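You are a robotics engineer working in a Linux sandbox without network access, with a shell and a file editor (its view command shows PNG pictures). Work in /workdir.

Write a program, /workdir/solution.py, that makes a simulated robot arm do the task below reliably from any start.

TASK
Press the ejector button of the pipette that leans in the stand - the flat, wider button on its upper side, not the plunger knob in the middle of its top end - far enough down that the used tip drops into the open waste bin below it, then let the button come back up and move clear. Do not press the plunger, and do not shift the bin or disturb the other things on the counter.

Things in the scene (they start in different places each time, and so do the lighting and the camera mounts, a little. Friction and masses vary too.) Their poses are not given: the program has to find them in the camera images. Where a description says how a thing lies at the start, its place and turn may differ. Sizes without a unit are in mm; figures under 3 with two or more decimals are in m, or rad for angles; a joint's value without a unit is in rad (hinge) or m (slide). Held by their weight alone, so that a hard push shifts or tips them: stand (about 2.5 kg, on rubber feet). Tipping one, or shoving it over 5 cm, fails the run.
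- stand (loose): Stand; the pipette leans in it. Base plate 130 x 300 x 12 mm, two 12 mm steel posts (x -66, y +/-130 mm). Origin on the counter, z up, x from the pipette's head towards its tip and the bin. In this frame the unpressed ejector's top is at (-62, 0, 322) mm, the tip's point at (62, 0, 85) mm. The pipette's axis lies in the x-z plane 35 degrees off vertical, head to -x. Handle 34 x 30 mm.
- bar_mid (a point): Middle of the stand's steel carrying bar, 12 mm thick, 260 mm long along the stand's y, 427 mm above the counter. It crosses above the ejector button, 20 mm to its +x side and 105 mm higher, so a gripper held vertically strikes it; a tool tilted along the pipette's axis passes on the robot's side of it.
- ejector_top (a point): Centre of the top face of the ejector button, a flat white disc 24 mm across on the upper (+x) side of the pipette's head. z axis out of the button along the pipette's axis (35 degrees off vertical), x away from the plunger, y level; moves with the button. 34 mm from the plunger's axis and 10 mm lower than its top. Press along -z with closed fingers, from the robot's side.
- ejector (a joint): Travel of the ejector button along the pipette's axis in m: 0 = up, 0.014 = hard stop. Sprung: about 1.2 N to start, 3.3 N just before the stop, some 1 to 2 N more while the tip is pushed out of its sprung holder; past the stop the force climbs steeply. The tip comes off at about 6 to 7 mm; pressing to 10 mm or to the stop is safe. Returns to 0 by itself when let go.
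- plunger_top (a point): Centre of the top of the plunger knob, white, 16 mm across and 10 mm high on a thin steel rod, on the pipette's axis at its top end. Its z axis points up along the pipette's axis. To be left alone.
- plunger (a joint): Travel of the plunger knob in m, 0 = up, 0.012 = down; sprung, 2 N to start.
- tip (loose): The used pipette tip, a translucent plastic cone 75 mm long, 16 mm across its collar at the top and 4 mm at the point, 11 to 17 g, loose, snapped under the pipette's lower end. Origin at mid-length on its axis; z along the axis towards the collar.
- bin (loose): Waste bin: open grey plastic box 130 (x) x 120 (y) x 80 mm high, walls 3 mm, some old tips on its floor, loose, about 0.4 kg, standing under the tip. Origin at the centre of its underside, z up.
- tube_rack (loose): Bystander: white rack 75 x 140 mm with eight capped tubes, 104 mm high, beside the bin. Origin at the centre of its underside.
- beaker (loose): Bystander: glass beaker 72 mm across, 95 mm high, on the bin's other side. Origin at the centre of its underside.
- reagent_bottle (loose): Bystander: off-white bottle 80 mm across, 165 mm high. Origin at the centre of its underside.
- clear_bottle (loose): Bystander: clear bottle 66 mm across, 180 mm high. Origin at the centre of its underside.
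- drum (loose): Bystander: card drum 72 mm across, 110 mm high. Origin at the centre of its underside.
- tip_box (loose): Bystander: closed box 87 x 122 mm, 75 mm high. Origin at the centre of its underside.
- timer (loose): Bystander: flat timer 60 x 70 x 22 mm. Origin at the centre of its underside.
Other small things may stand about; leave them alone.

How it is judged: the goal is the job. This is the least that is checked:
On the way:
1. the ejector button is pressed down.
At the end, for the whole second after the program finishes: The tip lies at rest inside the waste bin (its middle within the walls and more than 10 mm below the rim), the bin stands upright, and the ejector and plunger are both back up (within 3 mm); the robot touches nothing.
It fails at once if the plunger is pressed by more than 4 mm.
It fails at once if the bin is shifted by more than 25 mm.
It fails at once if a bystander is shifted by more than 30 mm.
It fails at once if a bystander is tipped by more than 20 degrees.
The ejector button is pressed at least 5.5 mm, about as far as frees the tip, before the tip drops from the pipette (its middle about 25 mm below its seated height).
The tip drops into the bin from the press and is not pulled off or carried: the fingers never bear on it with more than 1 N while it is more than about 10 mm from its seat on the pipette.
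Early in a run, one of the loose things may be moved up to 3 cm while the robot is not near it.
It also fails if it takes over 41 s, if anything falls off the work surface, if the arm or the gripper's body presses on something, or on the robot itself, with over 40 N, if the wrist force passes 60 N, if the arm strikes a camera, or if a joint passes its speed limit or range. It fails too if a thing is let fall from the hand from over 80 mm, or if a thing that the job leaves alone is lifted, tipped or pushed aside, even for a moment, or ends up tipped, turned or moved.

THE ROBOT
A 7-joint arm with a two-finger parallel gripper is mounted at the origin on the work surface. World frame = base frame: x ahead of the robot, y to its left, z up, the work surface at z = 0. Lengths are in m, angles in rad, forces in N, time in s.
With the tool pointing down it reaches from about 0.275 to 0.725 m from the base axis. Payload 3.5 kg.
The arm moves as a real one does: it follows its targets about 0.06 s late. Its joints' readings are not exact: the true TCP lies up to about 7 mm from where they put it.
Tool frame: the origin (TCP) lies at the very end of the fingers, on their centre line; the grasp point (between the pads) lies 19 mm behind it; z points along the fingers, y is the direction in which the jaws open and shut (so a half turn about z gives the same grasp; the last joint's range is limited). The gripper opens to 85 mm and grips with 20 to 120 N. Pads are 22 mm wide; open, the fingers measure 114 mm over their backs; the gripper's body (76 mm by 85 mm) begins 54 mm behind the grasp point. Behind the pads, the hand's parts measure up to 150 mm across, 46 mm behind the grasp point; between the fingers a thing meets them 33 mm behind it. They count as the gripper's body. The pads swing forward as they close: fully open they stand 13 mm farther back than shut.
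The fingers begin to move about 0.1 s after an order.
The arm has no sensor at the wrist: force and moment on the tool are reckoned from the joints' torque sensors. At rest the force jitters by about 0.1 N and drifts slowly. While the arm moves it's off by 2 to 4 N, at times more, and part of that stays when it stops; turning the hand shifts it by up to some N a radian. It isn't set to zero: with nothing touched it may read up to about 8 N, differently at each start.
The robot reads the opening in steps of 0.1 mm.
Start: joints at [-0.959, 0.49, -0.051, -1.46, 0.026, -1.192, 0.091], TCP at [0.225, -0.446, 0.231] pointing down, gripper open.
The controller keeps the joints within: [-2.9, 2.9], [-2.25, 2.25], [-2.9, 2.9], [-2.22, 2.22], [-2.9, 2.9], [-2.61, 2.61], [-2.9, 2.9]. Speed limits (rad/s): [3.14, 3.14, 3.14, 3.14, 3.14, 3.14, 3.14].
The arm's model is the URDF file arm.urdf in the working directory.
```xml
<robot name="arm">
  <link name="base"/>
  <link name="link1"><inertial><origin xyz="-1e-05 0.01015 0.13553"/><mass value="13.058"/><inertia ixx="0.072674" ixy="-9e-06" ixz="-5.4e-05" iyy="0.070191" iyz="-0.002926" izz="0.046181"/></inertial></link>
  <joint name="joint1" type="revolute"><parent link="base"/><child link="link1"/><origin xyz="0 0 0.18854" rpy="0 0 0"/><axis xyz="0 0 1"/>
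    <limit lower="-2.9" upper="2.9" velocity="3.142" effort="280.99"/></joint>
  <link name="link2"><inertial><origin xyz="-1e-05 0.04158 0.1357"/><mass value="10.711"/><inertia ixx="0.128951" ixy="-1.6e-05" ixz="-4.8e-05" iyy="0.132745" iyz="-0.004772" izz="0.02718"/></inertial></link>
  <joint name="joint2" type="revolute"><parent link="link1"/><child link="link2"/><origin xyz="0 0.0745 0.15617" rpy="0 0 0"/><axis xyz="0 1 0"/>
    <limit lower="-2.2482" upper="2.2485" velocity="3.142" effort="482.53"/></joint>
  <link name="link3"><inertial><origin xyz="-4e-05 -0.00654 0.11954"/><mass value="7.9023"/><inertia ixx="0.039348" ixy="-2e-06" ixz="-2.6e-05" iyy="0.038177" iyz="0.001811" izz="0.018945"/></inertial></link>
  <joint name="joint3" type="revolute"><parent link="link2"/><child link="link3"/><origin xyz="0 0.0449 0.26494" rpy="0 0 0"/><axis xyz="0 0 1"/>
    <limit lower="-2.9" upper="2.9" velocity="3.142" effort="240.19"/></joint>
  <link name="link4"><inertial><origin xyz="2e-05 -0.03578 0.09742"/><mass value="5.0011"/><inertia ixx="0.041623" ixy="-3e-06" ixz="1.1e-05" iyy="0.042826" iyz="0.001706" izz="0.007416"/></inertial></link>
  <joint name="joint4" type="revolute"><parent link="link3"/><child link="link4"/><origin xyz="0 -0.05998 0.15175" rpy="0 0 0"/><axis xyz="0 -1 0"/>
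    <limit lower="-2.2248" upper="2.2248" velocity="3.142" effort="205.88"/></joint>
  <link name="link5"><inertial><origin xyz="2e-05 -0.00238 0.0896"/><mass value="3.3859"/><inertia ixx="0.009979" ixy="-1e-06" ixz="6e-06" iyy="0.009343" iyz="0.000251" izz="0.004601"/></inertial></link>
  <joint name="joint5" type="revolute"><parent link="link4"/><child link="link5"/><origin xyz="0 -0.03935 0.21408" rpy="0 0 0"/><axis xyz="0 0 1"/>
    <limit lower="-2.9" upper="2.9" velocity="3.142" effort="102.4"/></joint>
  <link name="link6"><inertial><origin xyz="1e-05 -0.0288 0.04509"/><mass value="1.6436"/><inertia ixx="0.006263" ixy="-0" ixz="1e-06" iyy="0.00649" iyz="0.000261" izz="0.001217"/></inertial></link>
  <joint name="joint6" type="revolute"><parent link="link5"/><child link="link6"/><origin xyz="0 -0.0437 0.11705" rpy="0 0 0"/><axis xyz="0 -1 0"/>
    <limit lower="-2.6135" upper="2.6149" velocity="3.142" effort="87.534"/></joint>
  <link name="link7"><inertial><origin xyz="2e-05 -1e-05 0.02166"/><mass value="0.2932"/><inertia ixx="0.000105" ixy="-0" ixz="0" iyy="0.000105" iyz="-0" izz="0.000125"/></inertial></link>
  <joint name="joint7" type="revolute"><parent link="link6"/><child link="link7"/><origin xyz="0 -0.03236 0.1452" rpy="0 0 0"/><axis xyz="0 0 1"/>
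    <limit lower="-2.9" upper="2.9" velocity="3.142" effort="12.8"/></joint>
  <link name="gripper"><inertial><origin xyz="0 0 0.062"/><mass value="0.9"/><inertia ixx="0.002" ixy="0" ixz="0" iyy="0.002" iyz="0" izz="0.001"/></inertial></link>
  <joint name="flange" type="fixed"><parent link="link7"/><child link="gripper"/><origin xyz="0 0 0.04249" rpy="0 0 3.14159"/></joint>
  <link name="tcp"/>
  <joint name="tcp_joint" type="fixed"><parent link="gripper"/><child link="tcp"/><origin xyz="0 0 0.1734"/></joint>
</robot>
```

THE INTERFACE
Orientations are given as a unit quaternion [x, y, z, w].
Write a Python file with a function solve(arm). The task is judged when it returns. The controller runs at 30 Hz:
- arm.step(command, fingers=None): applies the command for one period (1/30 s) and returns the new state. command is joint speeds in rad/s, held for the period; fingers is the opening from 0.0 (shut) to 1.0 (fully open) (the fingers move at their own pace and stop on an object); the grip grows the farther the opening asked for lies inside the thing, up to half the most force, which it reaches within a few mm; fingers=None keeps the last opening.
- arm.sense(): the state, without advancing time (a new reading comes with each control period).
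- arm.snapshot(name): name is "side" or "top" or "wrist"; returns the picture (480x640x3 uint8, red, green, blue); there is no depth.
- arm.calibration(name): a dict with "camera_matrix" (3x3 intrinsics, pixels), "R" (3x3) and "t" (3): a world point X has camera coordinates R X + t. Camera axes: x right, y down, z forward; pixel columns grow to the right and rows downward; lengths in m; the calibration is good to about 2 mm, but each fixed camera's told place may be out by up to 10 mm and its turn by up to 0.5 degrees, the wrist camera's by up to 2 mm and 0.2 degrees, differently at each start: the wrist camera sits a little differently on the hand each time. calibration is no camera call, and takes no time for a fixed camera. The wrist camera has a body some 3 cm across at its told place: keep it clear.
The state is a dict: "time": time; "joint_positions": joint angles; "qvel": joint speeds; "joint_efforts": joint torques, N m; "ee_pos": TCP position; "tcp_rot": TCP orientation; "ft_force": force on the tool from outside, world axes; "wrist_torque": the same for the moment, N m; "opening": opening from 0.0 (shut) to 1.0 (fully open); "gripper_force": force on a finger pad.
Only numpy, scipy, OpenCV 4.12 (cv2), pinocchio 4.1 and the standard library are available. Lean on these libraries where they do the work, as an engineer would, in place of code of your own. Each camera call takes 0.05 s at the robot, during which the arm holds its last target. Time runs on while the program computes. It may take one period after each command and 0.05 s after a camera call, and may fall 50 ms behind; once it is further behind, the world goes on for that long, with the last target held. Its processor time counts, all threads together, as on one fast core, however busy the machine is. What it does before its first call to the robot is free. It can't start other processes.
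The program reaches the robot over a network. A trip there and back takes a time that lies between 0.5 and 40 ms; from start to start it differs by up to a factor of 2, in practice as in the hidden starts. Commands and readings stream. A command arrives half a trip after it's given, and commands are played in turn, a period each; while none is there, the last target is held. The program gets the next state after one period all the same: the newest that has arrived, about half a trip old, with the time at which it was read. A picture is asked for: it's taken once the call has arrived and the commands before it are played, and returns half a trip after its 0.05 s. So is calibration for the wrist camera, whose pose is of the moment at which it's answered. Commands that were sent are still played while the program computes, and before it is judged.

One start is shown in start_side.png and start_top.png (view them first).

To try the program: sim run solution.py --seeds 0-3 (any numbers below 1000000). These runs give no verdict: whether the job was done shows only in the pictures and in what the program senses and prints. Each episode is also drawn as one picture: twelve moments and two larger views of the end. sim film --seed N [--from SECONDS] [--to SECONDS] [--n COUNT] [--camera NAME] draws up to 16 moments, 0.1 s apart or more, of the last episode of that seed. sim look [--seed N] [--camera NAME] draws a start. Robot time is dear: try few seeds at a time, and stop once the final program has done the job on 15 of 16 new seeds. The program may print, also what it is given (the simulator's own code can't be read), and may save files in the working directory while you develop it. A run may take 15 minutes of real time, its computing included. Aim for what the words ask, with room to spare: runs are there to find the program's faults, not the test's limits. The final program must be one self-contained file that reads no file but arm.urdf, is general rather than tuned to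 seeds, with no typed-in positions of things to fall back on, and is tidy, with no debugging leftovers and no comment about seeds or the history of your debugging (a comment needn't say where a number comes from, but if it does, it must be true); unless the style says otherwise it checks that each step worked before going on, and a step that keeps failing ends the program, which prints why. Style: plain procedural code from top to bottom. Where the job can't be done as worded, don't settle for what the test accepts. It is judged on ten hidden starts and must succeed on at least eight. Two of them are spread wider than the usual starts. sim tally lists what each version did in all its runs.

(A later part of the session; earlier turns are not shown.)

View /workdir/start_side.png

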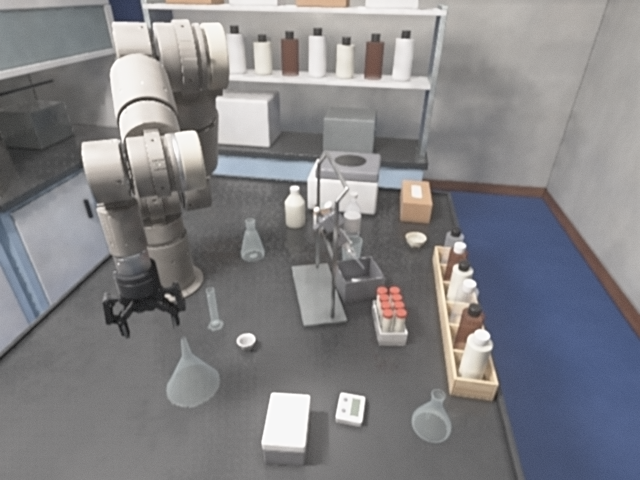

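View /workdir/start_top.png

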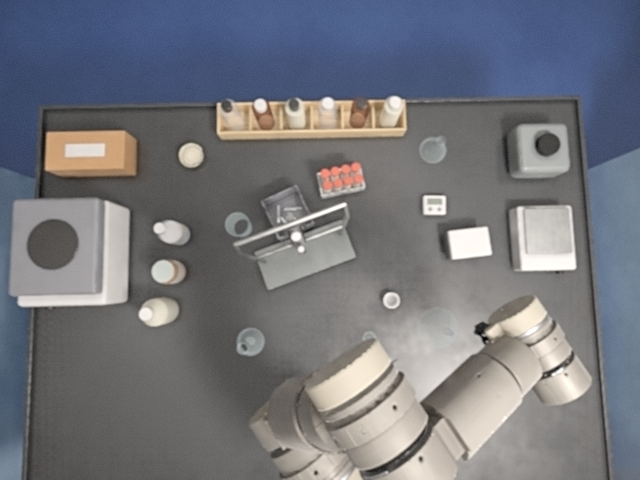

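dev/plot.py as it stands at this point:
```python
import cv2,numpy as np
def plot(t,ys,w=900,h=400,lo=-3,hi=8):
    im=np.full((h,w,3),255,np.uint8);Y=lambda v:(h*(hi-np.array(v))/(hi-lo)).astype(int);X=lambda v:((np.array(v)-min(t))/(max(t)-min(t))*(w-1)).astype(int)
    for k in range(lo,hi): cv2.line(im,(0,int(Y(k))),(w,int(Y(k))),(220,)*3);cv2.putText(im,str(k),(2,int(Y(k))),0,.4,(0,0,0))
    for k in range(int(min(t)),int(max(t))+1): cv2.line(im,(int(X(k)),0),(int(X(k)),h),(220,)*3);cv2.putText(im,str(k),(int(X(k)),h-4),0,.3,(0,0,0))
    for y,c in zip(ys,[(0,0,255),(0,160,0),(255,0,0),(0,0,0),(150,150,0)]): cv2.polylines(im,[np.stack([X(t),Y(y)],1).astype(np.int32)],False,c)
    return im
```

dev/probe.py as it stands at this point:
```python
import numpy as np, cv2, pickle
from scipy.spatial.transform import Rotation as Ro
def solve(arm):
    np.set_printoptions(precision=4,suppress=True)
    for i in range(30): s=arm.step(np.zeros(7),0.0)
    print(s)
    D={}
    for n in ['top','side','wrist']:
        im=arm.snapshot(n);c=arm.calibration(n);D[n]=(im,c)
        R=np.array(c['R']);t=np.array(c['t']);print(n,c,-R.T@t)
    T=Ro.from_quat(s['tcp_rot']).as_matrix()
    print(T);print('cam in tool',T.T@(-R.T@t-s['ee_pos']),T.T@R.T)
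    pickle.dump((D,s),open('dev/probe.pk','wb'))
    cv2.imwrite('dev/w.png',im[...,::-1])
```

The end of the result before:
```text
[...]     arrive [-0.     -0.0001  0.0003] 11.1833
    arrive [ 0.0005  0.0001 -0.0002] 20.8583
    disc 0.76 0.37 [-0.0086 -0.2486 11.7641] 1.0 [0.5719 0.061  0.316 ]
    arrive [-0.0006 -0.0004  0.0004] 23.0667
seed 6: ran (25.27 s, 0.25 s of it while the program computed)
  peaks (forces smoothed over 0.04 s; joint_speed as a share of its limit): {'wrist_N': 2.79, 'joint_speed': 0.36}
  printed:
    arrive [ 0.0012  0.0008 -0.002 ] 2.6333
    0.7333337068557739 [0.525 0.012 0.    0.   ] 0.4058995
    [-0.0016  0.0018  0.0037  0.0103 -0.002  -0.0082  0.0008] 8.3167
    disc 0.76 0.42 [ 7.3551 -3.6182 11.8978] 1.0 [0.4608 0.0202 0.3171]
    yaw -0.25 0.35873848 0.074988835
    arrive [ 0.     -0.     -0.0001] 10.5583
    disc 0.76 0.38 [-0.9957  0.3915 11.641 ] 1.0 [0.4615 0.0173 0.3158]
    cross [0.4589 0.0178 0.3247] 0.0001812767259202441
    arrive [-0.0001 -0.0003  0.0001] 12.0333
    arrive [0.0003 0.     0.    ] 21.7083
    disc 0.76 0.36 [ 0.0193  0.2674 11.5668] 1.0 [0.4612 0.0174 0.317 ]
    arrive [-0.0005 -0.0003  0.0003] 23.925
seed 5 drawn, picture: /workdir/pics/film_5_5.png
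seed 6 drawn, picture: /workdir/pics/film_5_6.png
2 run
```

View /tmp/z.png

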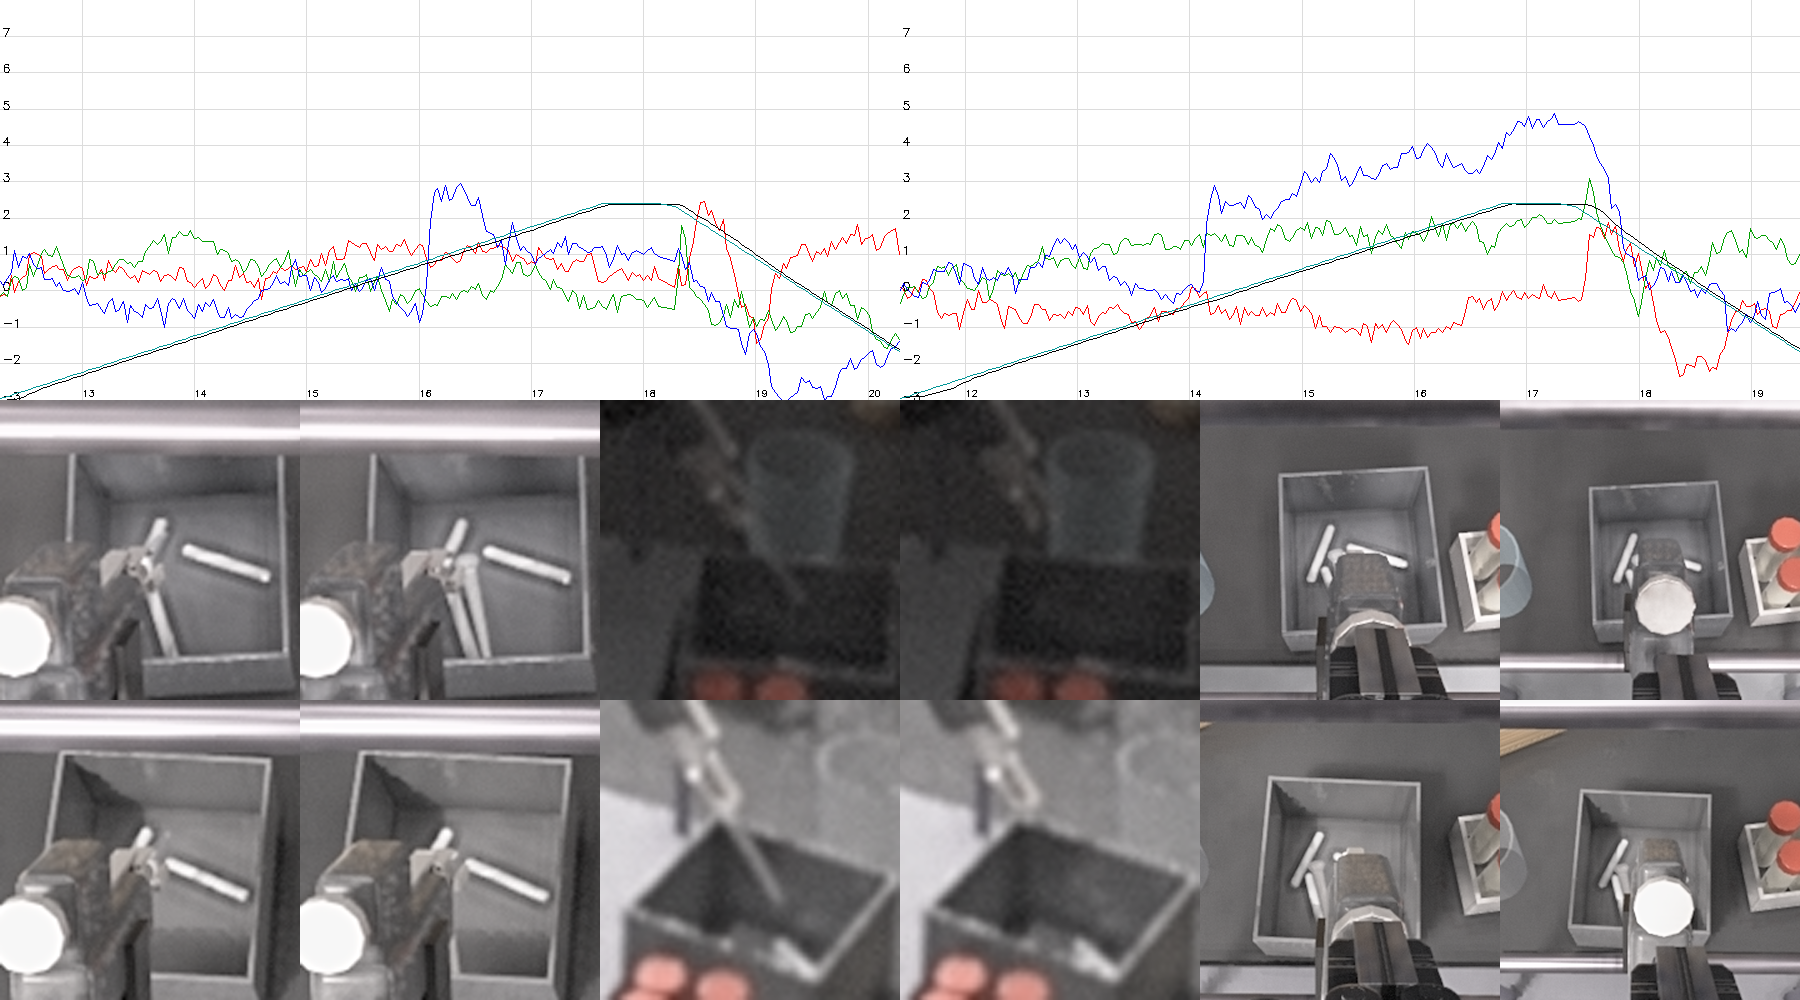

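```bash
cd /workdir; cat > solution.py <<'E'
"""Press a pipette's ejector button so that its used tip drops into the bin.

The top camera finds the stand and two wrist pictures fix the button. The shut
fingers go down the pipette's axis, feel the first touch and press a set stroke
beyond it. The side camera then checks that the tip has gone.
"""
import cv2
import numpy as np
import pinocchio as pin
from scipy.optimize import least_squares

DT = 1 / 30
TRIES = 3
LAST_PRESS_START = 28.0        # s; a later press could overrun the time allowed

# The stand and the pipette, in the stand's frame (m).
LEAN = np.radians(35)
AXIS = np.array([-np.sin(LEAN), 0, np.cos(LEAN)])      # up the pipette
ACROSS = np.array([np.cos(LEAN), 0, np.sin(LEAN)])     # from plunger to ejector
LEVEL = np.array([0.0, 1.0, 0.0])
EJECTOR = np.array([-0.062, 0, 0.322])
TIP_POINT = np.array([0.062, 0, 0.085])
BAR = np.array([-0.042, 0, 0.427])
PLATE = np.array([-0.093, 0, 0.012])                   # middle of the plate's top
EJECTOR_RADIUS, BAR_RADIUS = 0.012, 0.006
BAR_HALF, PLATE_HALF_X, PLATE_HALF_Y = 0.130, 0.065, 0.150

# The motion (m, m/s, N). A gap runs from the button to the fingertips, along the axis.
SAFE_HEIGHT = BAR[2] + 0.053
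HOVER_GAP = 0.060
START_GAP = 0.013
TOUCH_WINDOW = 0.009           # the touch must come this near to where the button was seen
STROKE = 0.0105                # well past the tip's release, short of the hard stop
PRESS_SPEED = 0.005
TOUCH_JUMP = 1.3
PRESS_FORCE_LIMIT = 7.0
COLLISION_FORCE = 25.0

# The arm. Swinging the elbow aside keeps joint 4 off its limit when the stand is near.
MODEL = pin.buildModelFromUrdf("arm.urdf")
DATA = MODEL.createData()
TCP = MODEL.getFrameId("tcp")
JOINT_RANGE = np.array([2.9, 2.25, 2.9, 2.22, 2.9, 2.61, 2.9]) - 0.04
PRESS_POSTURE = np.array([0.8, 0.3, -0.75, -1.9, 0.0, -0.6, 0.2])


class StepFailed(Exception):
    """A step did not work; the message says why."""


# ---------------------------------------------------------------- geometry

def stand_at(ejector, yaw):
    """The stand's pose, given its turn and the place of the ejector's top."""
    rotation = pin.rpy.rpyToMatrix(0, 0, yaw)
    return pin.SE3(rotation, ejector - rotation @ EJECTOR)


def yaw_of(stand):
    return pin.rpy.matrixToRpy(stand.rotation)[2]


def in_world(stand, points):
    return points @ stand.rotation.T + stand.translation


def over_ejector(stand, gap, aside=0.0):
    """The tool pointing down the pipette's axis, with its camera on the upper side."""
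    return stand * pin.SE3(np.column_stack([ACROSS, -LEVEL, -AXIS]),
                           EJECTOR + gap * AXIS + aside * LEVEL)


def at_safe_height(pose):
    return pin.SE3(pose.rotation, np.append(pose.translation[:2], SAFE_HEIGHT))


def lookout(stand):
    """A tool pose higher than the whole stand, which sees the ejector from one side."""
    return at_safe_height(over_ejector(stand, 0.12, aside=-0.11))


def ray_at_height(ray, height):
    eye, direction = ray
    return eye + direction * (height - eye[2]) / direction[2]


# ---------------------------------------------------------------- motion

def tool_pose(q):
    pin.framesForwardKinematics(MODEL, DATA, q)
    return DATA.oMf[TCP].copy()


def joints_for(goal, q):
    """The joint angles near q that put the tool at the goal, sparing joints near a limit."""
    for _ in range(200):
        error = pin.log6(tool_pose(q).actInv(goal)).vector
        if np.linalg.norm(error) < 1e-6:
            return q
        jacobian = pin.computeFrameJacobian(MODEL, DATA, q, TCP)
        weighted = jacobian * np.clip((JOINT_RANGE - np.abs(q)) / 0.3, 0.02, 1)
        step = weighted.T @ np.linalg.solve(weighted @ jacobian.T + 1e-5 * np.eye(6), error)
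        q = np.clip(q + step * min(1, 0.1 / np.abs(step).max()), -JOINT_RANGE, JOINT_RANGE)
    raise StepFailed("a pose that the job needs is out of the arm's reach")


def line_path(q, goal):
    """Joint angles that take the tool in a straight line to the goal."""
    start = tool_pose(q)
    shift = goal.translation - start.translation
    turn = pin.log3(start.rotation.T @ goal.rotation)
    path = [q]
    for share in np.linspace(0, 1, 41)[1:]:
        pose = pin.SE3(start.rotation @ pin.exp3(share * turn), start.translation + share * shift)
        path.append(joints_for(pose, path[-1]))
    return np.array(path)


def hold(arm, seconds, fingers=None):
    """Stand still; returns the joint angles, averaged over the last readings."""
    states = [arm.step(np.zeros(7), fingers) for _ in range(round(seconds / DT))]
    return np.mean([state["joint_positions"] for state in states[-4:]], axis=0)


def follow(arm, path, seconds):
    """Run smoothly along a joint path, slower if the joints need it, and check the arrival."""
    knots = np.linspace(0, 1, len(path))
    seconds = max(seconds, 0.5, np.abs(np.diff(path, axis=0)).max() / knots[1] / 0.7)
    t = np.linspace(0, 1, round(seconds / DT) + 1)
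    share = t ** 3 * (10 - 15 * t + 6 * t ** 2)
    targets = np.column_stack([np.interp(share, knots, joint) for joint in path.T])
    rest_force = np.array(arm.sense()["ft_force"])
    for step in np.diff(targets, axis=0):
        if np.linalg.norm(arm.step(step / DT)["ft_force"] - rest_force) > COLLISION_FORCE:
            raise StepFailed("the hand met something on its way")
    miss = np.linalg.norm(tool_pose(hold(arm, 0.35)).translation - tool_pose(path[-1]).translation)
    if miss > 0.008:
        raise StepFailed(f"the hand stopped {miss * 1000:.0f} mm from its goal")


def move_to(arm, goal, speed):
    q = hold(arm, 0.13)
    distance = np.linalg.norm(goal.translation - tool_pose(q).translation)
    follow(arm, line_path(q, goal), distance / speed)


def swing_to_lookout(arm, stand):
    """Cross the counter at the safe height, ending in a posture that suits the press."""
    wrist = over_ejector(stand, 0.35).translation
    posture = PRESS_POSTURE.copy()
    posture[0] += np.arctan2(wrist[1], wrist[0])
    pressing = joints_for(over_ejector(stand, -STROKE), posture)
    sweep = np.linspace(hold(arm, 0.13), line_path(pressing, lookout(stand))[-1], 41)
    follow(arm, np.array([joints_for(at_safe_height(tool_pose(q)), q) for q in sweep]), 2.0)


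# ---------------------------------------------------------------- vision

def picture(arm, name, frames=1):
    """A grey picture, averaged over some frames, and its calibration."""
    greys = [cv2.cvtColor(arm.snapshot(name), cv2.COLOR_RGB2GRAY) for _ in range(frames)]
    return np.mean(greys, axis=0, dtype=np.float32), arm.calibration(name)


def project(camera, points):
    seen = (points @ np.transpose(camera["R"]) + camera["t"]) @ np.transpose(camera["camera_matrix"])
    return seen[..., :2] / seen[..., 2:]


def grey_at(grey, camera, points):
    """The picture's grey levels at a two-dimensional array of world points."""
    return cv2.remap(grey, project(camera, points).astype(np.float32), None,
                     cv2.INTER_LINEAR, borderMode=cv2.BORDER_REPLICATE)


def edges_facing(view, yaw):
    """Near +1 on edges whose normal lies along the yaw, near -1 on edges square to those."""
    gy, gx = np.gradient(cv2.GaussianBlur(view, None, 0.6))
    facing = float(np.cos(2 * yaw)) * (gx ** 2 - gy ** 2) + float(np.sin(2 * yaw)) * 2 * gx * gy
    return cv2.GaussianBlur(facing / (gx ** 2 + gy ** 2 + 9), None, 1)


def mean_over(field, offsets):
    """For each cell, the mean of the field at the given (column, row) offsets from it."""
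    offsets = np.rint(offsets).astype(int)
    margin = np.abs(offsets).max()
    padded = np.pad(field, margin)
    rows, columns = field.shape
    return sum(padded[v:v + rows, u:u + columns] for u, v in offsets + margin) / len(offsets)


def match_stand(grey, camera):
    """Match plate, bar and ejector to the top picture; returns the best score and pose."""
    cell = 0.003
    x, y = np.meshgrid(np.arange(0.15, 0.95, cell), np.arange(-0.6, 0.6, cell))
    plate_view, ejector_view, bar_view = (
        grey_at(grey, camera, np.dstack([x, y, np.full_like(x, part[2])]))
        for part in (PLATE, EJECTOR, BAR))
    spots = np.tanh((cv2.GaussianBlur(ejector_view, None, 2)
                     - cv2.GaussianBlur(ejector_view, None, 5)) / 40)
    run = np.linspace(-0.95, 0.95, 12)
    plate_front = [(PLATE[0] - PLATE_HALF_X, k * PLATE_HALF_Y) for k in run]
    plate_ends = [(PLATE[0] + k * PLATE_HALF_X, side * PLATE_HALF_Y)
                  for k in run[::2] for side in (-1, 1)]
    bar_sides = [(BAR[0] + side * BAR_RADIUS, k * BAR_HALF) for k in run for side in (-1, 1)]
    matches = []
    for yaw in np.radians(np.arange(-90, 91, 2)):
        rotation = pin.rpy.rpyToMatrix(0, 0, yaw)
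        to_cells = rotation[:2, :2].T / cell
        plate_edges = edges_facing(plate_view, yaw)
        scores = (mean_over(plate_edges, plate_front @ to_cells)
                  - mean_over(plate_edges, plate_ends @ to_cells)
                  + mean_over(edges_facing(bar_view, yaw), bar_sides @ to_cells)
                  + mean_over(spots, [EJECTOR[:2]] @ to_cells)) / 4
        _, score, _, (u, v) = cv2.minMaxLoc(scores)
        matches.append((score, pin.SE3(rotation, np.array([x[v, u], y[v, u], 0]))))
    return max(matches, key=lambda match: match[0])


def on_ejector_face(stand, u, v):
    return in_world(stand, EJECTOR + np.multiply.outer(u, LEVEL) + np.multiply.outer(v, ACROSS))


def sight_ejector(grey, camera, stand):
    """The ray (eye, direction) from the wrist camera through the middle of the ejector's top."""
    # Search the plane of the button's face for a bright disc of the right size.
    cell = 0.0005
    span = np.arange(-0.065, 0.065, cell)
    view = grey_at(grey, camera, on_ejector_face(stand, *np.meshgrid(span, span)))
    gv, gu = np.gradient(cv2.GaussianBlur(view, None, 1.5))
    strength = np.hypot(gu, gv) + 5
    ku, kv = np.meshgrid(np.arange(-32, 33) * cell, np.arange(-32, 33) * cell)
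    ring = np.exp(-0.5 * ((np.hypot(ku, kv) - EJECTOR_RADIUS) / 0.0007) ** 2)
    ring /= ring.sum() * EJECTOR_RADIUS
    scores = cv2.filter2D(gu / strength, -1, -ring * ku) + cv2.filter2D(gv / strength, -1, -ring * kv)
    _, score, _, (column, row) = cv2.minMaxLoc(scores)
    if score < 0.5:
        raise StepFailed("the wrist camera does not see the ejector button")
    u, v = span[column], span[row]

    # Fit the far half of the rim only: the button's side wall widens the near half.
    eye = -np.transpose(camera["R"]) @ camera["t"]
    away = stand.rotation.T @ (on_ejector_face(stand, u, v) - eye)
    angles = np.arctan2(away @ ACROSS, away @ LEVEL) + np.linspace(-np.pi / 2, np.pi / 2, 45)
    radii = EJECTOR_RADIUS + np.arange(-0.003, 0.003, 0.00005)
    us, vs = u + np.outer(np.cos(angles), radii), v + np.outer(np.sin(angles), radii)
    spokes = cv2.GaussianBlur(grey_at(grey, camera, on_ejector_face(stand, us, vs)), (41, 1), 6)
    rim = np.arange(len(angles)), np.gradient(spokes, axis=1).argmin(axis=1)
    circle = least_squares(lambda c: np.hypot(us[rim] - c[0], vs[rim] - c[1]) - c[2],
                           [u, v, EJECTOR_RADIUS], loss="cauchy", f_scale=0.0003).x
    direction = on_ejector_face(stand, circle[0], circle[1]) - eye
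    return eye, direction / np.linalg.norm(direction)


def sight_bar(grey, camera, ejector, rough_yaw):
    """The stand's yaw: the turn at which the carrying bar's edges run along the stand's y."""
    x, y = np.meshgrid(np.linspace(-0.02, 0.02, 81), np.linspace(-0.9, 0.9, 60) * BAR_HALF)
    strip = BAR + np.dstack([x, y, np.zeros_like(x)])
    yaws = rough_yaw + np.radians(np.linspace(-20, 20, 121))
    scores = []
    for yaw in yaws:
        view = grey_at(grey, camera, in_world(stand_at(ejector, yaw), strip))
        scores.append(np.abs(np.tanh(np.gradient(view, axis=1) / 5).mean(axis=0)).mean())
    if max(scores) < 0.1:
        raise StepFailed("the wrist camera does not see the carrying bar over the button")
    return yaws[np.argmax(scores)]


def tip_has_gone(before, after, camera, stand):
    """Whether a thin streak has vanished between two side pictures where the tip hung."""
    streak = project(camera, in_world(stand, TIP_POINT + np.outer(np.linspace(0, 0.05, 16), AXIS)))
    middle = np.rint(streak.mean(axis=0)).astype(int)
    change = cv2.GaussianBlur(before - after, None, 0.8) - cv2.GaussianBlur(before - after, None, 4)
    scores = np.abs(mean_over(change, streak - middle))
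    rows, columns = np.indices(scores.shape)
    distance = np.hypot(columns - middle[0], rows - middle[1])
    signal, noise = scores[distance < 10].max(initial=0), np.median(scores[distance < 40])
    return signal > max(8 * noise, 1.5)


# ---------------------------------------------------------------- the steps

def shut_fingers(arm):
    for _ in range(TRIES):
        hold(arm, 0.8, fingers=0.0)
        if arm.sense()["opening"] < 0.03:
            return
    raise StepFailed("the fingers do not shut")


def find_stand(arm):
    for _ in range(TRIES):
        score, stand = match_stand(*picture(arm, "top"))
        if score > 0.47:
            return stand
    raise StepFailed("the top camera does not see the stand")


def survey(arm, stand):
    """Sight the ejector from the lookout, then from just over it; returns the stand's pose."""
    grey, camera = picture(arm, "wrist")
    far = sight_ejector(grey, camera, stand)
    ejector = ray_at_height(far, EJECTOR[2])
    stand = stand_at(ejector, sight_bar(grey, camera, ejector, yaw_of(stand)))
    move_to(arm, over_ejector(stand, HOVER_GAP), 0.11)
    near = sight_ejector(*picture(arm, "wrist"), stand)

    ranges = np.linalg.lstsq(np.column_stack([near[1], -far[1]]), far[0] - near[0], rcond=None)[0]
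    crossing = near[0] + ranges[0] * near[1]
    miss = np.linalg.norm(far[0] + ranges[1] * far[1] - crossing)
    if miss > 0.004 or abs(crossing[2] - EJECTOR[2]) > 0.016:
        raise StepFailed("the two wrist pictures disagree about the ejector's place")
    # In the arm's own reckoning, the triangulated and the known height are each a few mm out.
    return stand_at(ray_at_height(near, (crossing[2] + EJECTOR[2]) / 2), yaw_of(stand))


def home_in(arm, stand):
    """Survey the ejector, starting again from the lookout if that fails."""
    for _ in range(TRIES - 1):
        try:
            return survey(arm, stand)
        except StepFailed as failure:
            print(f"Looking again: {failure}.")
            move_to(arm, lookout(stand), 0.11)
    return survey(arm, stand)


def press(arm, stand, least_depth):
    """Creep down the axis to a stroke past the first touch; returns the depth reached.

    The force reading wanders while the arm moves, so the touch is taken to be its
    sharpest jump. Depths count from where the button's top was seen.
    """
    move_to(arm, over_ejector(stand, START_GAP), 0.05)
    q = hold(arm, 0.13)
    axis = stand.rotation @ AXIS
    depth, touch, sharpest, forces = -START_GAP, TOUCH_WINDOW, TOUCH_JUMP, []
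    while depth < max(touch + STROKE, least_depth):
        depth += PRESS_SPEED * DT
        previous, q = q, joints_for(over_ejector(stand, -depth), q)
        forces.append(arm.step((q - previous) / DT)["ft_force"] @ axis)
        if np.mean(forces[-2:]) - np.mean(forces[:30]) > PRESS_FORCE_LIMIT:
            break
        if abs(depth) < TOUCH_WINDOW:
            jump = np.mean(forces[-3:]) - np.mean(forces[-8:-5])
            if jump > sharpest:
                # The averaging and the arm's lag show a touch some seven periods late.
                touch, sharpest = depth - 7 * DT * PRESS_SPEED, jump
    hold(arm, 0.4)
    return depth


def eject_tip(arm, stand):
    """Press and let go, deeper each time, until the tip is gone and the button is back up."""
    with_tip, side_camera = picture(arm, "side", frames=3)
    ejector = in_world(stand, EJECTOR)
    least_depth = 0.0
    for _ in range(TRIES):
        if arm.sense()["time"] > LAST_PRESS_START:
            raise StepFailed("the tip has not been seen to drop, and no time is left to press")
        least_depth = press(arm, stand, least_depth) + 0.003
        move_to(arm, over_ejector(stand, HOVER_GAP), 0.04)
        seen = ray_at_height(sight_ejector(*picture(arm, "wrist"), stand), ejector[2])
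        if tip_has_gone(with_tip, picture(arm, "side", frames=3)[0], side_camera, stand):
            # From here a button that is 3 mm down appears about 1 mm aside.
            if np.linalg.norm(seen - ejector) > 0.001:
                raise StepFailed("the tip dropped, but the button is not back where it was")
            return
        print("The tip still seems to be on the pipette.")
    raise StepFailed("the tip does not come off")


def solve(arm):
    try:
        shut_fingers(arm)
        move_to(arm, at_safe_height(tool_pose(hold(arm, 0.13))), 0.17)
        stand = find_stand(arm)
        swing_to_lookout(arm, stand)
        stand = home_in(arm, stand)
        try:
            eject_tip(arm, stand)
        finally:
            move_to(arm, over_ejector(stand, 2 * HOVER_GAP), 0.07)
        print("The tip has dropped, the button is back up and the hand is clear.")
    except StepFailed as failure:
        print(f"Stopped: {failure}.")
E
cat > dev/mk.sh <<'X'
python3 - <<'E'
s=open('solution.py').read()
s=s.replace("        if score > 0.47:","        print('top',round(score,2),stand.translation,round(yaw_of(stand),2))\n        if score > 0.47:")
s=s.replace("    direction = on_ejector_face(stand, circle","    print('disc',round(score,2),circle*1000)\n    direction = on_ejector_face(stand, circle")
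s=s.replace("    if max(scores) < 0.1:","    print('bar',round(max(scores),2),np.degrees(yaws[np.argmax(scores)]-rough_yaw).round(1))\n    if max(scores) < 0.1:")
s=s.replace("    if miss > 0.004 or","    print('cross',crossing,round(miss*1000,2))\n    if miss > 0.004 or")
s=s.replace("    return signal >","    print('tip',signal,noise)\n    return signal >")
s=s.replace("    hold(arm, 0.4)\n","    hold(arm, 0.4)\n    print('press',np.array([depth*1000,touch*1000,sharpest,max(forces)-np.mean(forces[:30])]));LOG['f']=forces;LOG['S']=stand.homogeneous;LOG['pressed']=arm.snapshot('wrist')\n")
s=s.replace("    return np.mean(greys","    LOG.setdefault(name,[]).append((greys,arm.calibration(name)))\n    return np.mean(greys")
s=s.replace("def solve(","def solve0(")+'''
import pickle,time
LOG={}
def solve(arm):
    np.set_printoptions(precision=4,suppress=True);LOG.clear()
    solve0(arm)
    if 'S' in LOG:
        move_to(arm,lookout(pin.SE3(LOG['S'])),.15);picture(arm,'wrist')
    pickle.dump(LOG,open('dev/log_%05d.pk'%(LOG['top'][0][0][0].sum()%100000),'wb'));print('log',LOG['top'][0][0][0].sum()%100000)
'''
open('dev/dbg.py','w').write(s)
E
X
bash dev/mk.sh; sim run dev/dbg.py --seeds 10-13
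```

```text
seed 10: ran (22.09 s, 0.28 s of it while the program computed)
  peaks (forces smoothed over 0.04 s; joint_speed as a share of its limit): {'wrist_N': 2.85, 'joint_speed': 0.4}
  printed:
    top 0.79 [ 0.546 -0.162  0.   ] -0.35
    disc 0.74 [ 0.5488 -2.5744 11.8927]
    bar 0.27 -0.7
    disc 0.75 [ 0.8639  0.6418 11.603 ]
    cross [ 0.4868 -0.1396  0.3198] 0.61
    press [10.8333  0.3333  2.2043  2.2329]
    disc 0.75 [-0.0354 -0.051  11.6487]
    tip 23.943417 0.24221405
    The tip has dropped, the button is back up and the hand is clear.
    log 48954
seed 11: ran (22.68 s, 0.27 s of it while the program computed)
  peaks (forces smoothed over 0.04 s; joint_speed as a share of its limit): {'wrist_N': 3.19, 'joint_speed': 0.4}
  printed:
    top 0.76 [ 0.591 -0.117  0.   ] -0.7
    disc 0.76 [ 8.4472  1.9354 11.6028]
    bar 0.28 -0.7
    disc 0.77 [ 1.4402 -0.3442 11.5473]
    cross [ 0.552  -0.0711  0.3181] 0.4
    press [10.1667 -0.3333  2.523   4.6099]
    disc 0.78 [ 0.0745 -0.0087 11.6444]
    tip 36.149696 0.19181399
    The tip has dropped, the button is back up and the hand is clear.
    log 39841
seed 12: ran (23.43 s, 0.27 s of it while the program computed)
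  peaks (forces smoothed over 0.04 s; joint_speed as a share of its limit): {'wrist_N': 3.08, 'joint_speed': 0.4}
  printed:
    top 0.76 [0.582 0.207 0.   ] -0.21
    disc 0.72 [-1.2151 -6.9198 11.7593]
    bar 0.31 1.7
    disc 0.75 [-0.3635  0.1859 11.8112]
    cross [0.5141 0.2187 0.3231] 0.18
    press [11.3333  0.8333  2.0522  3.9737]
    disc 0.76 [ 0.0125 -0.0631 11.7694]
    tip 29.142673 0.1450805
    The tip has dropped, the button is back up and the hand is clear.
    log 25024
seed 13: ran (22.91 s, 0.27 s of it while the program computed)
  peaks (forces smoothed over 0.04 s; joint_speed as a share of its limit): {'wrist_N': 3.14, 'joint_speed': 0.41}
  printed:
    top 0.78 [0.609 0.069 0.   ] -0.28
    disc 0.75 [ -5.623  -12.4357  11.9616]
    bar 0.29 -0.3
    disc 0.76 [ 0.2579 -0.432  11.6882]
    cross [0.5358 0.0823 0.321 ] 0.39
    press [10.8333  0.3333  2.5542  4.9681]
    disc 0.76 [ 0.0021  0.0358 11.7221]
    tip 24.88343 0.13517681
    The tip has dropped, the button is back up and the hand is clear.
    log 9101
seed 10 drawn, picture: /workdir/pics/film_9_10.png
seed 11 drawn, picture: /workdir/pics/film_9_11.png
seed 12 drawn, picture: /workdir/pics/film_9_12.png
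seed 13 drawn, picture: /workdir/pics/film_9_13.png
4 run
```

```bash
cd /workdir; cat > dev/t6.py <<'E'
import sys,glob,pickle;sys.path[:0]=['dev','.']
import dbg
from solution import *
from plot import plot
O=[]
for f in sorted(glob.glob('dev/log_*.pk')):
    L=pickle.load(open(f,'rb'));S=pin.SE3(L['S']);F=np.array(L['f']);F-=F[:30].mean()
    J=np.array([0]*8+[F[i-3:i].mean()-F[i-8:i-5].mean() for i in range(9,len(F)+1)])
    k=J.argmax();print(f,'jump',J.max().round(2),'pre',J[:k-6].max().round(2),'post',J[k+7:].max().round(2),'sd',J[8:k-6].std().round(2))
    r=[plot(np.arange(len(F))/6-13,[J,J*0,F],500,260,-2,6)]
    for n,k,h in (('wrist',0,65),('wrist',-1,65),('side',0,30),('side',-1,30)):
        g,c=L[n][k];u,v=project(c,S.act(np.array([.04,0,.116]))).astype(int)
        r.append(cv2.cvtColor(cv2.resize(g[0][v-h:v+h,u-h:u+h],(260,260),interpolation=cv2.INTER_CUBIC),8))
    r.append(L['pressed'][140:400,220:480,::-1]);O.append(np.hstack(r))
    g,c=L['side'][0];print(' no-change control:',dbg.tip_has_gone(g[0].astype('f4'),g[2].astype('f4'),c,S))
for f in glob.glob('dev/press_*.pk'):
    S,L,F=pickle.load(open(f,'rb'));G=lambda k:cv2.cvtColor(L[k][1],7).astype('f4');print(f,dbg.tip_has_gone(G(3),G(7),L[3][2],pin.SE3(S)),'control',dbg.tip_has_gone(G(5),G(7),L[3][2],pin.SE3(S)))
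cv2.imwrite('/tmp/z.png',np.vstack(O))
E
python3 dev/t6.py
```

View /tmp/z.png

View /workdir/pics/film_9_11.png

```text
dev/log_09101.pk jump 2.55 pre 0.94 post 0.76 sd 0.36
tip 0.69137836 0.15394908
 no-change control: False
dev/log_25024.pk jump 2.05 pre 0.53 post 0.54 sd 0.22
tip 0.5970101 0.16799885
 no-change control: False
dev/log_39841.pk jump 2.52 pre 0.53 post 0.74 sd 0.28
tip 0.6400912 0.14429304
 no-change control: False
dev/log_48954.pk jump 2.2 pre 0.66 post 0.39 sd 0.29
tip 0.716977 0.15268795
 no-change control: False
tip 10.03383 0.33066356
tip 1.884992 0.42231166
dev/press_525.pk True control False
tip 32.256336 0.27496785
tip 3.1226356 0.27273616
dev/press_630.pk True control True
```

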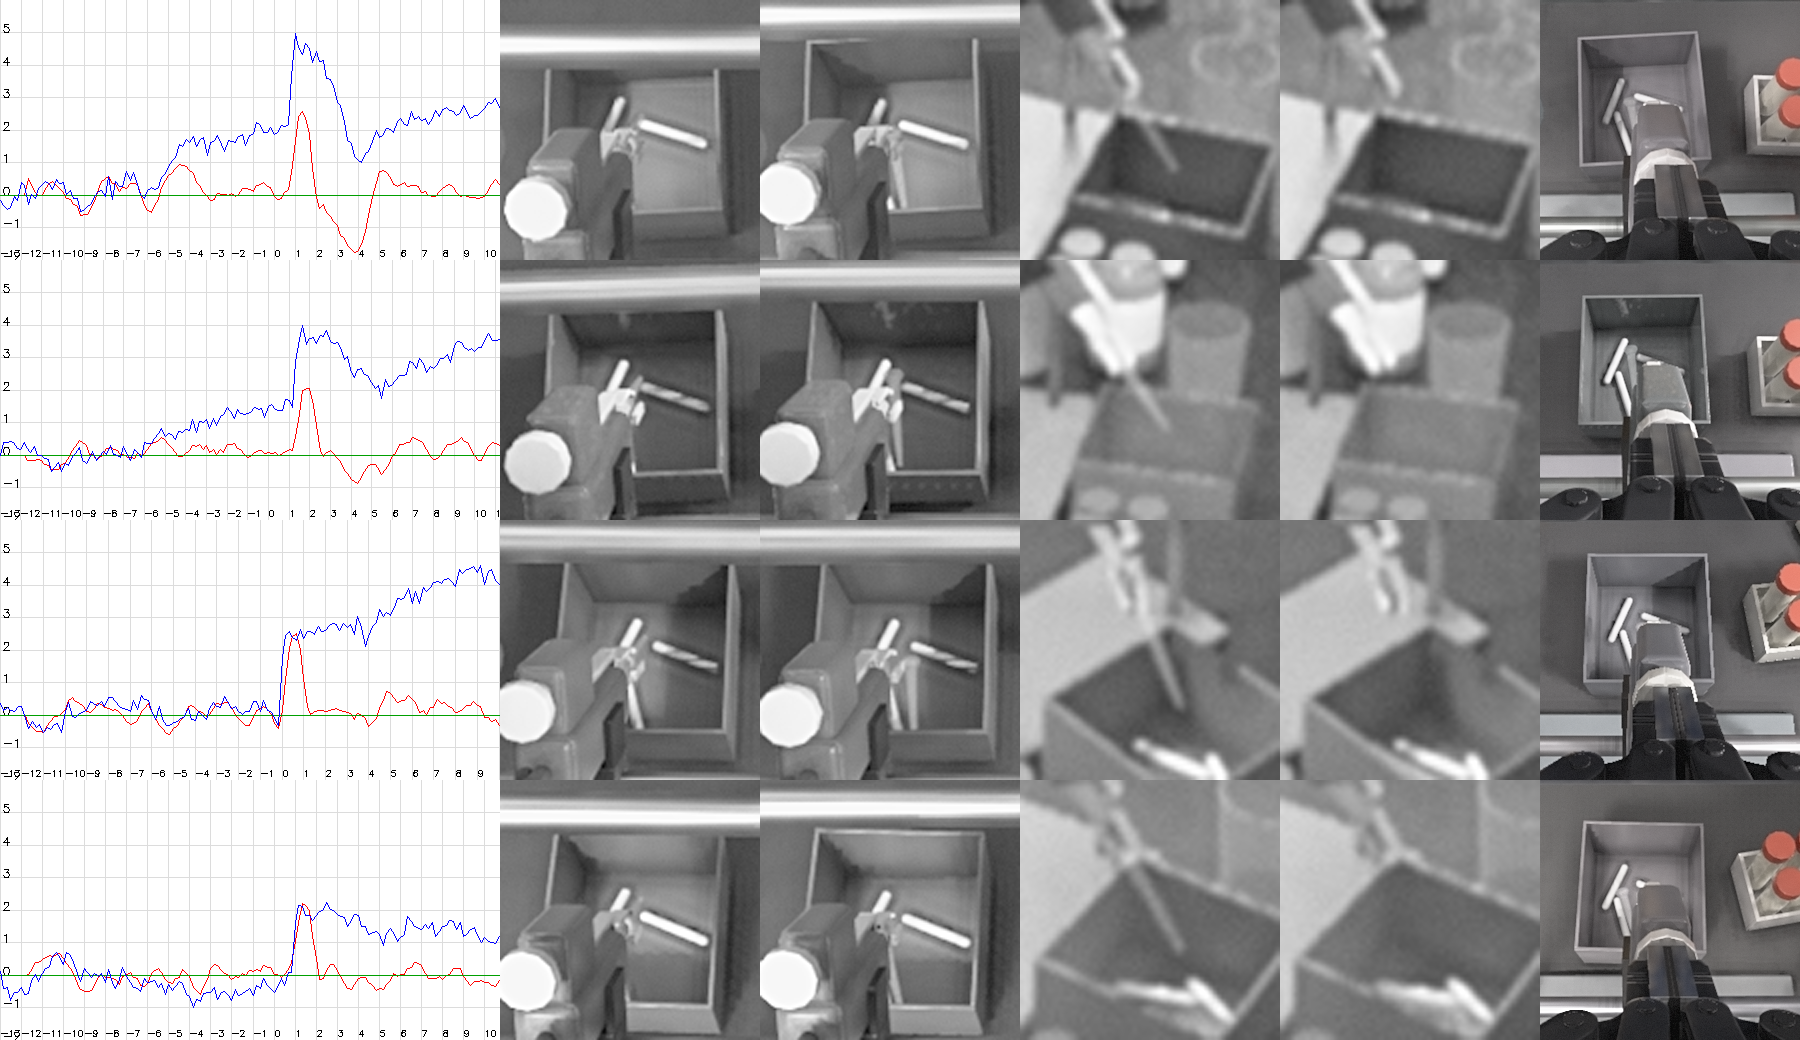

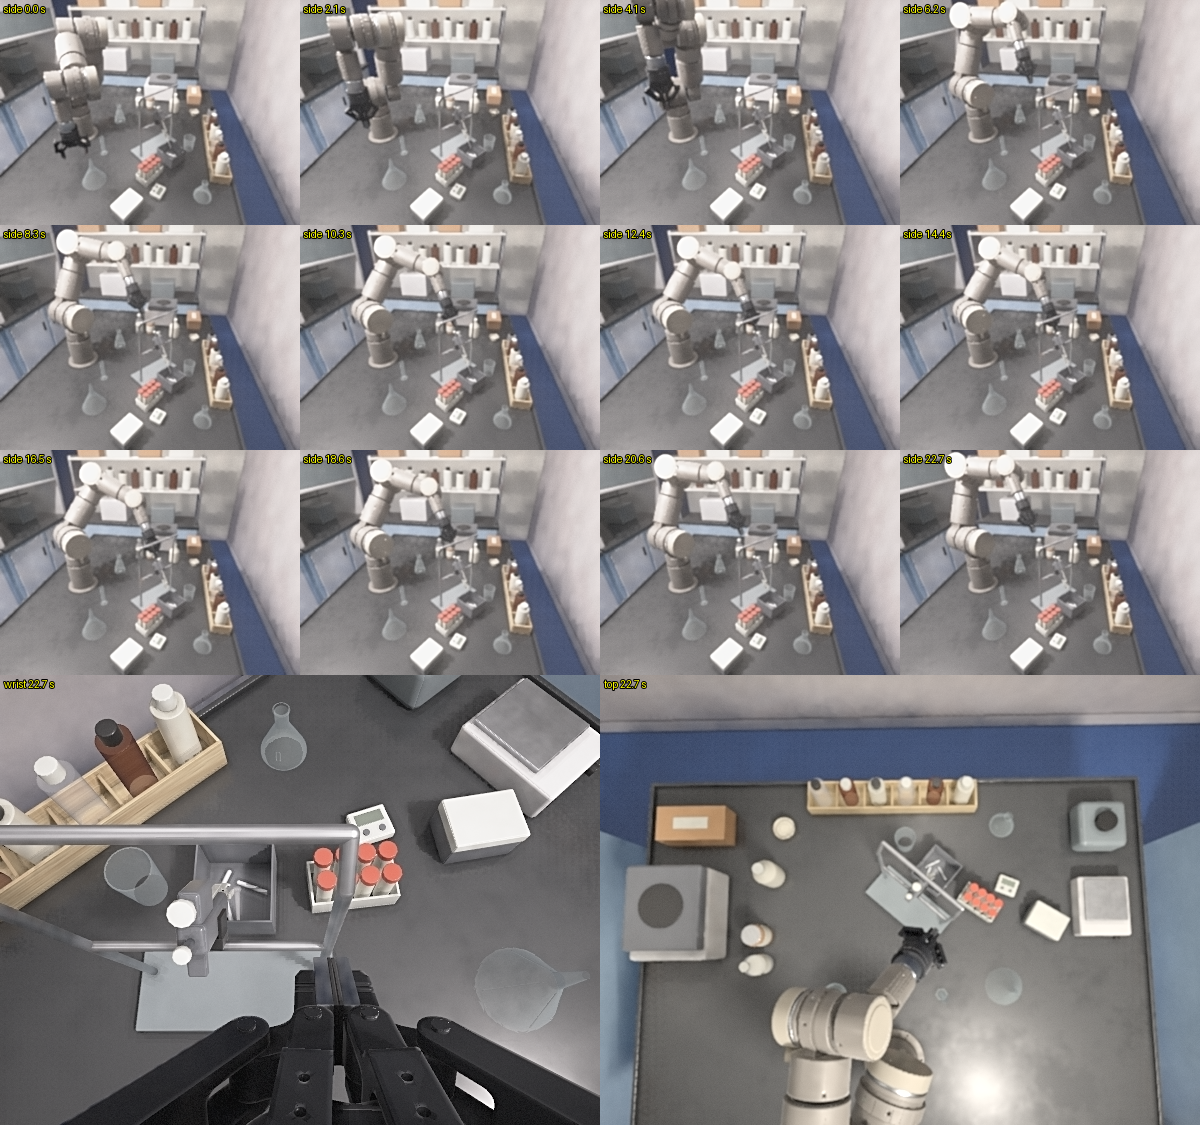

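```bash
cd /workdir; sim film --seed 5 --from 14.6 --to 16.1 --n 16 --camera side | tee /tmp/o; cp $(grep -o '/workdir.*png' /tmp/o) /tmp/z.png; python3 -c "
import pickle,numpy as np,cv2
print(cv2.imread('/tmp/z.png').shape)
np.set_printoptions(precision=2,suppress=True)
F=pickle.load(open('dev/press_630.pk','rb'))[2];F=F[(F[:,0]>14)&(F[:,0]<16)];A=np.c_[F[:,0],F[:,4]*1000,-F[:,7]];print(A[:8],A[8::3])"
```

View /tmp/z.png

```text
picture: /workdir/pics/part_0_5.png
(900, 1200, 3)
[[14.02 -2.19  0.18]
 [14.05 -2.02  0.02]
 [14.08 -1.86 -0.04]
 [14.12 -1.69  0.25]
 [14.15 -1.55  1.84]
 [14.18 -1.45  2.52]
 [14.22 -1.33  2.9 ]
 [14.25 -1.17  2.6 ]] [[14.28 -0.99  2.12]
 [14.38 -0.45  2.35]
 [14.48  0.09  2.26]
 [14.58  0.63  2.31]
 [14.68  1.13  2.1 ]
 [14.78  1.66  2.26]
 [14.88  2.15  2.52]
 [14.98  2.65  2.92]
 [15.08  3.15  2.97]
 [15.18  3.64  3.28]
 [15.28  4.13  3.65]
 [15.38  4.63  3.14]
 [15.48  5.12  3.21]
 [15.58  5.63  3.17]
 [15.68  6.12  3.18]
 [15.78  6.62  3.35]
 [15.88  7.13  3.79]
 [15.98  7.63  3.98]]
```

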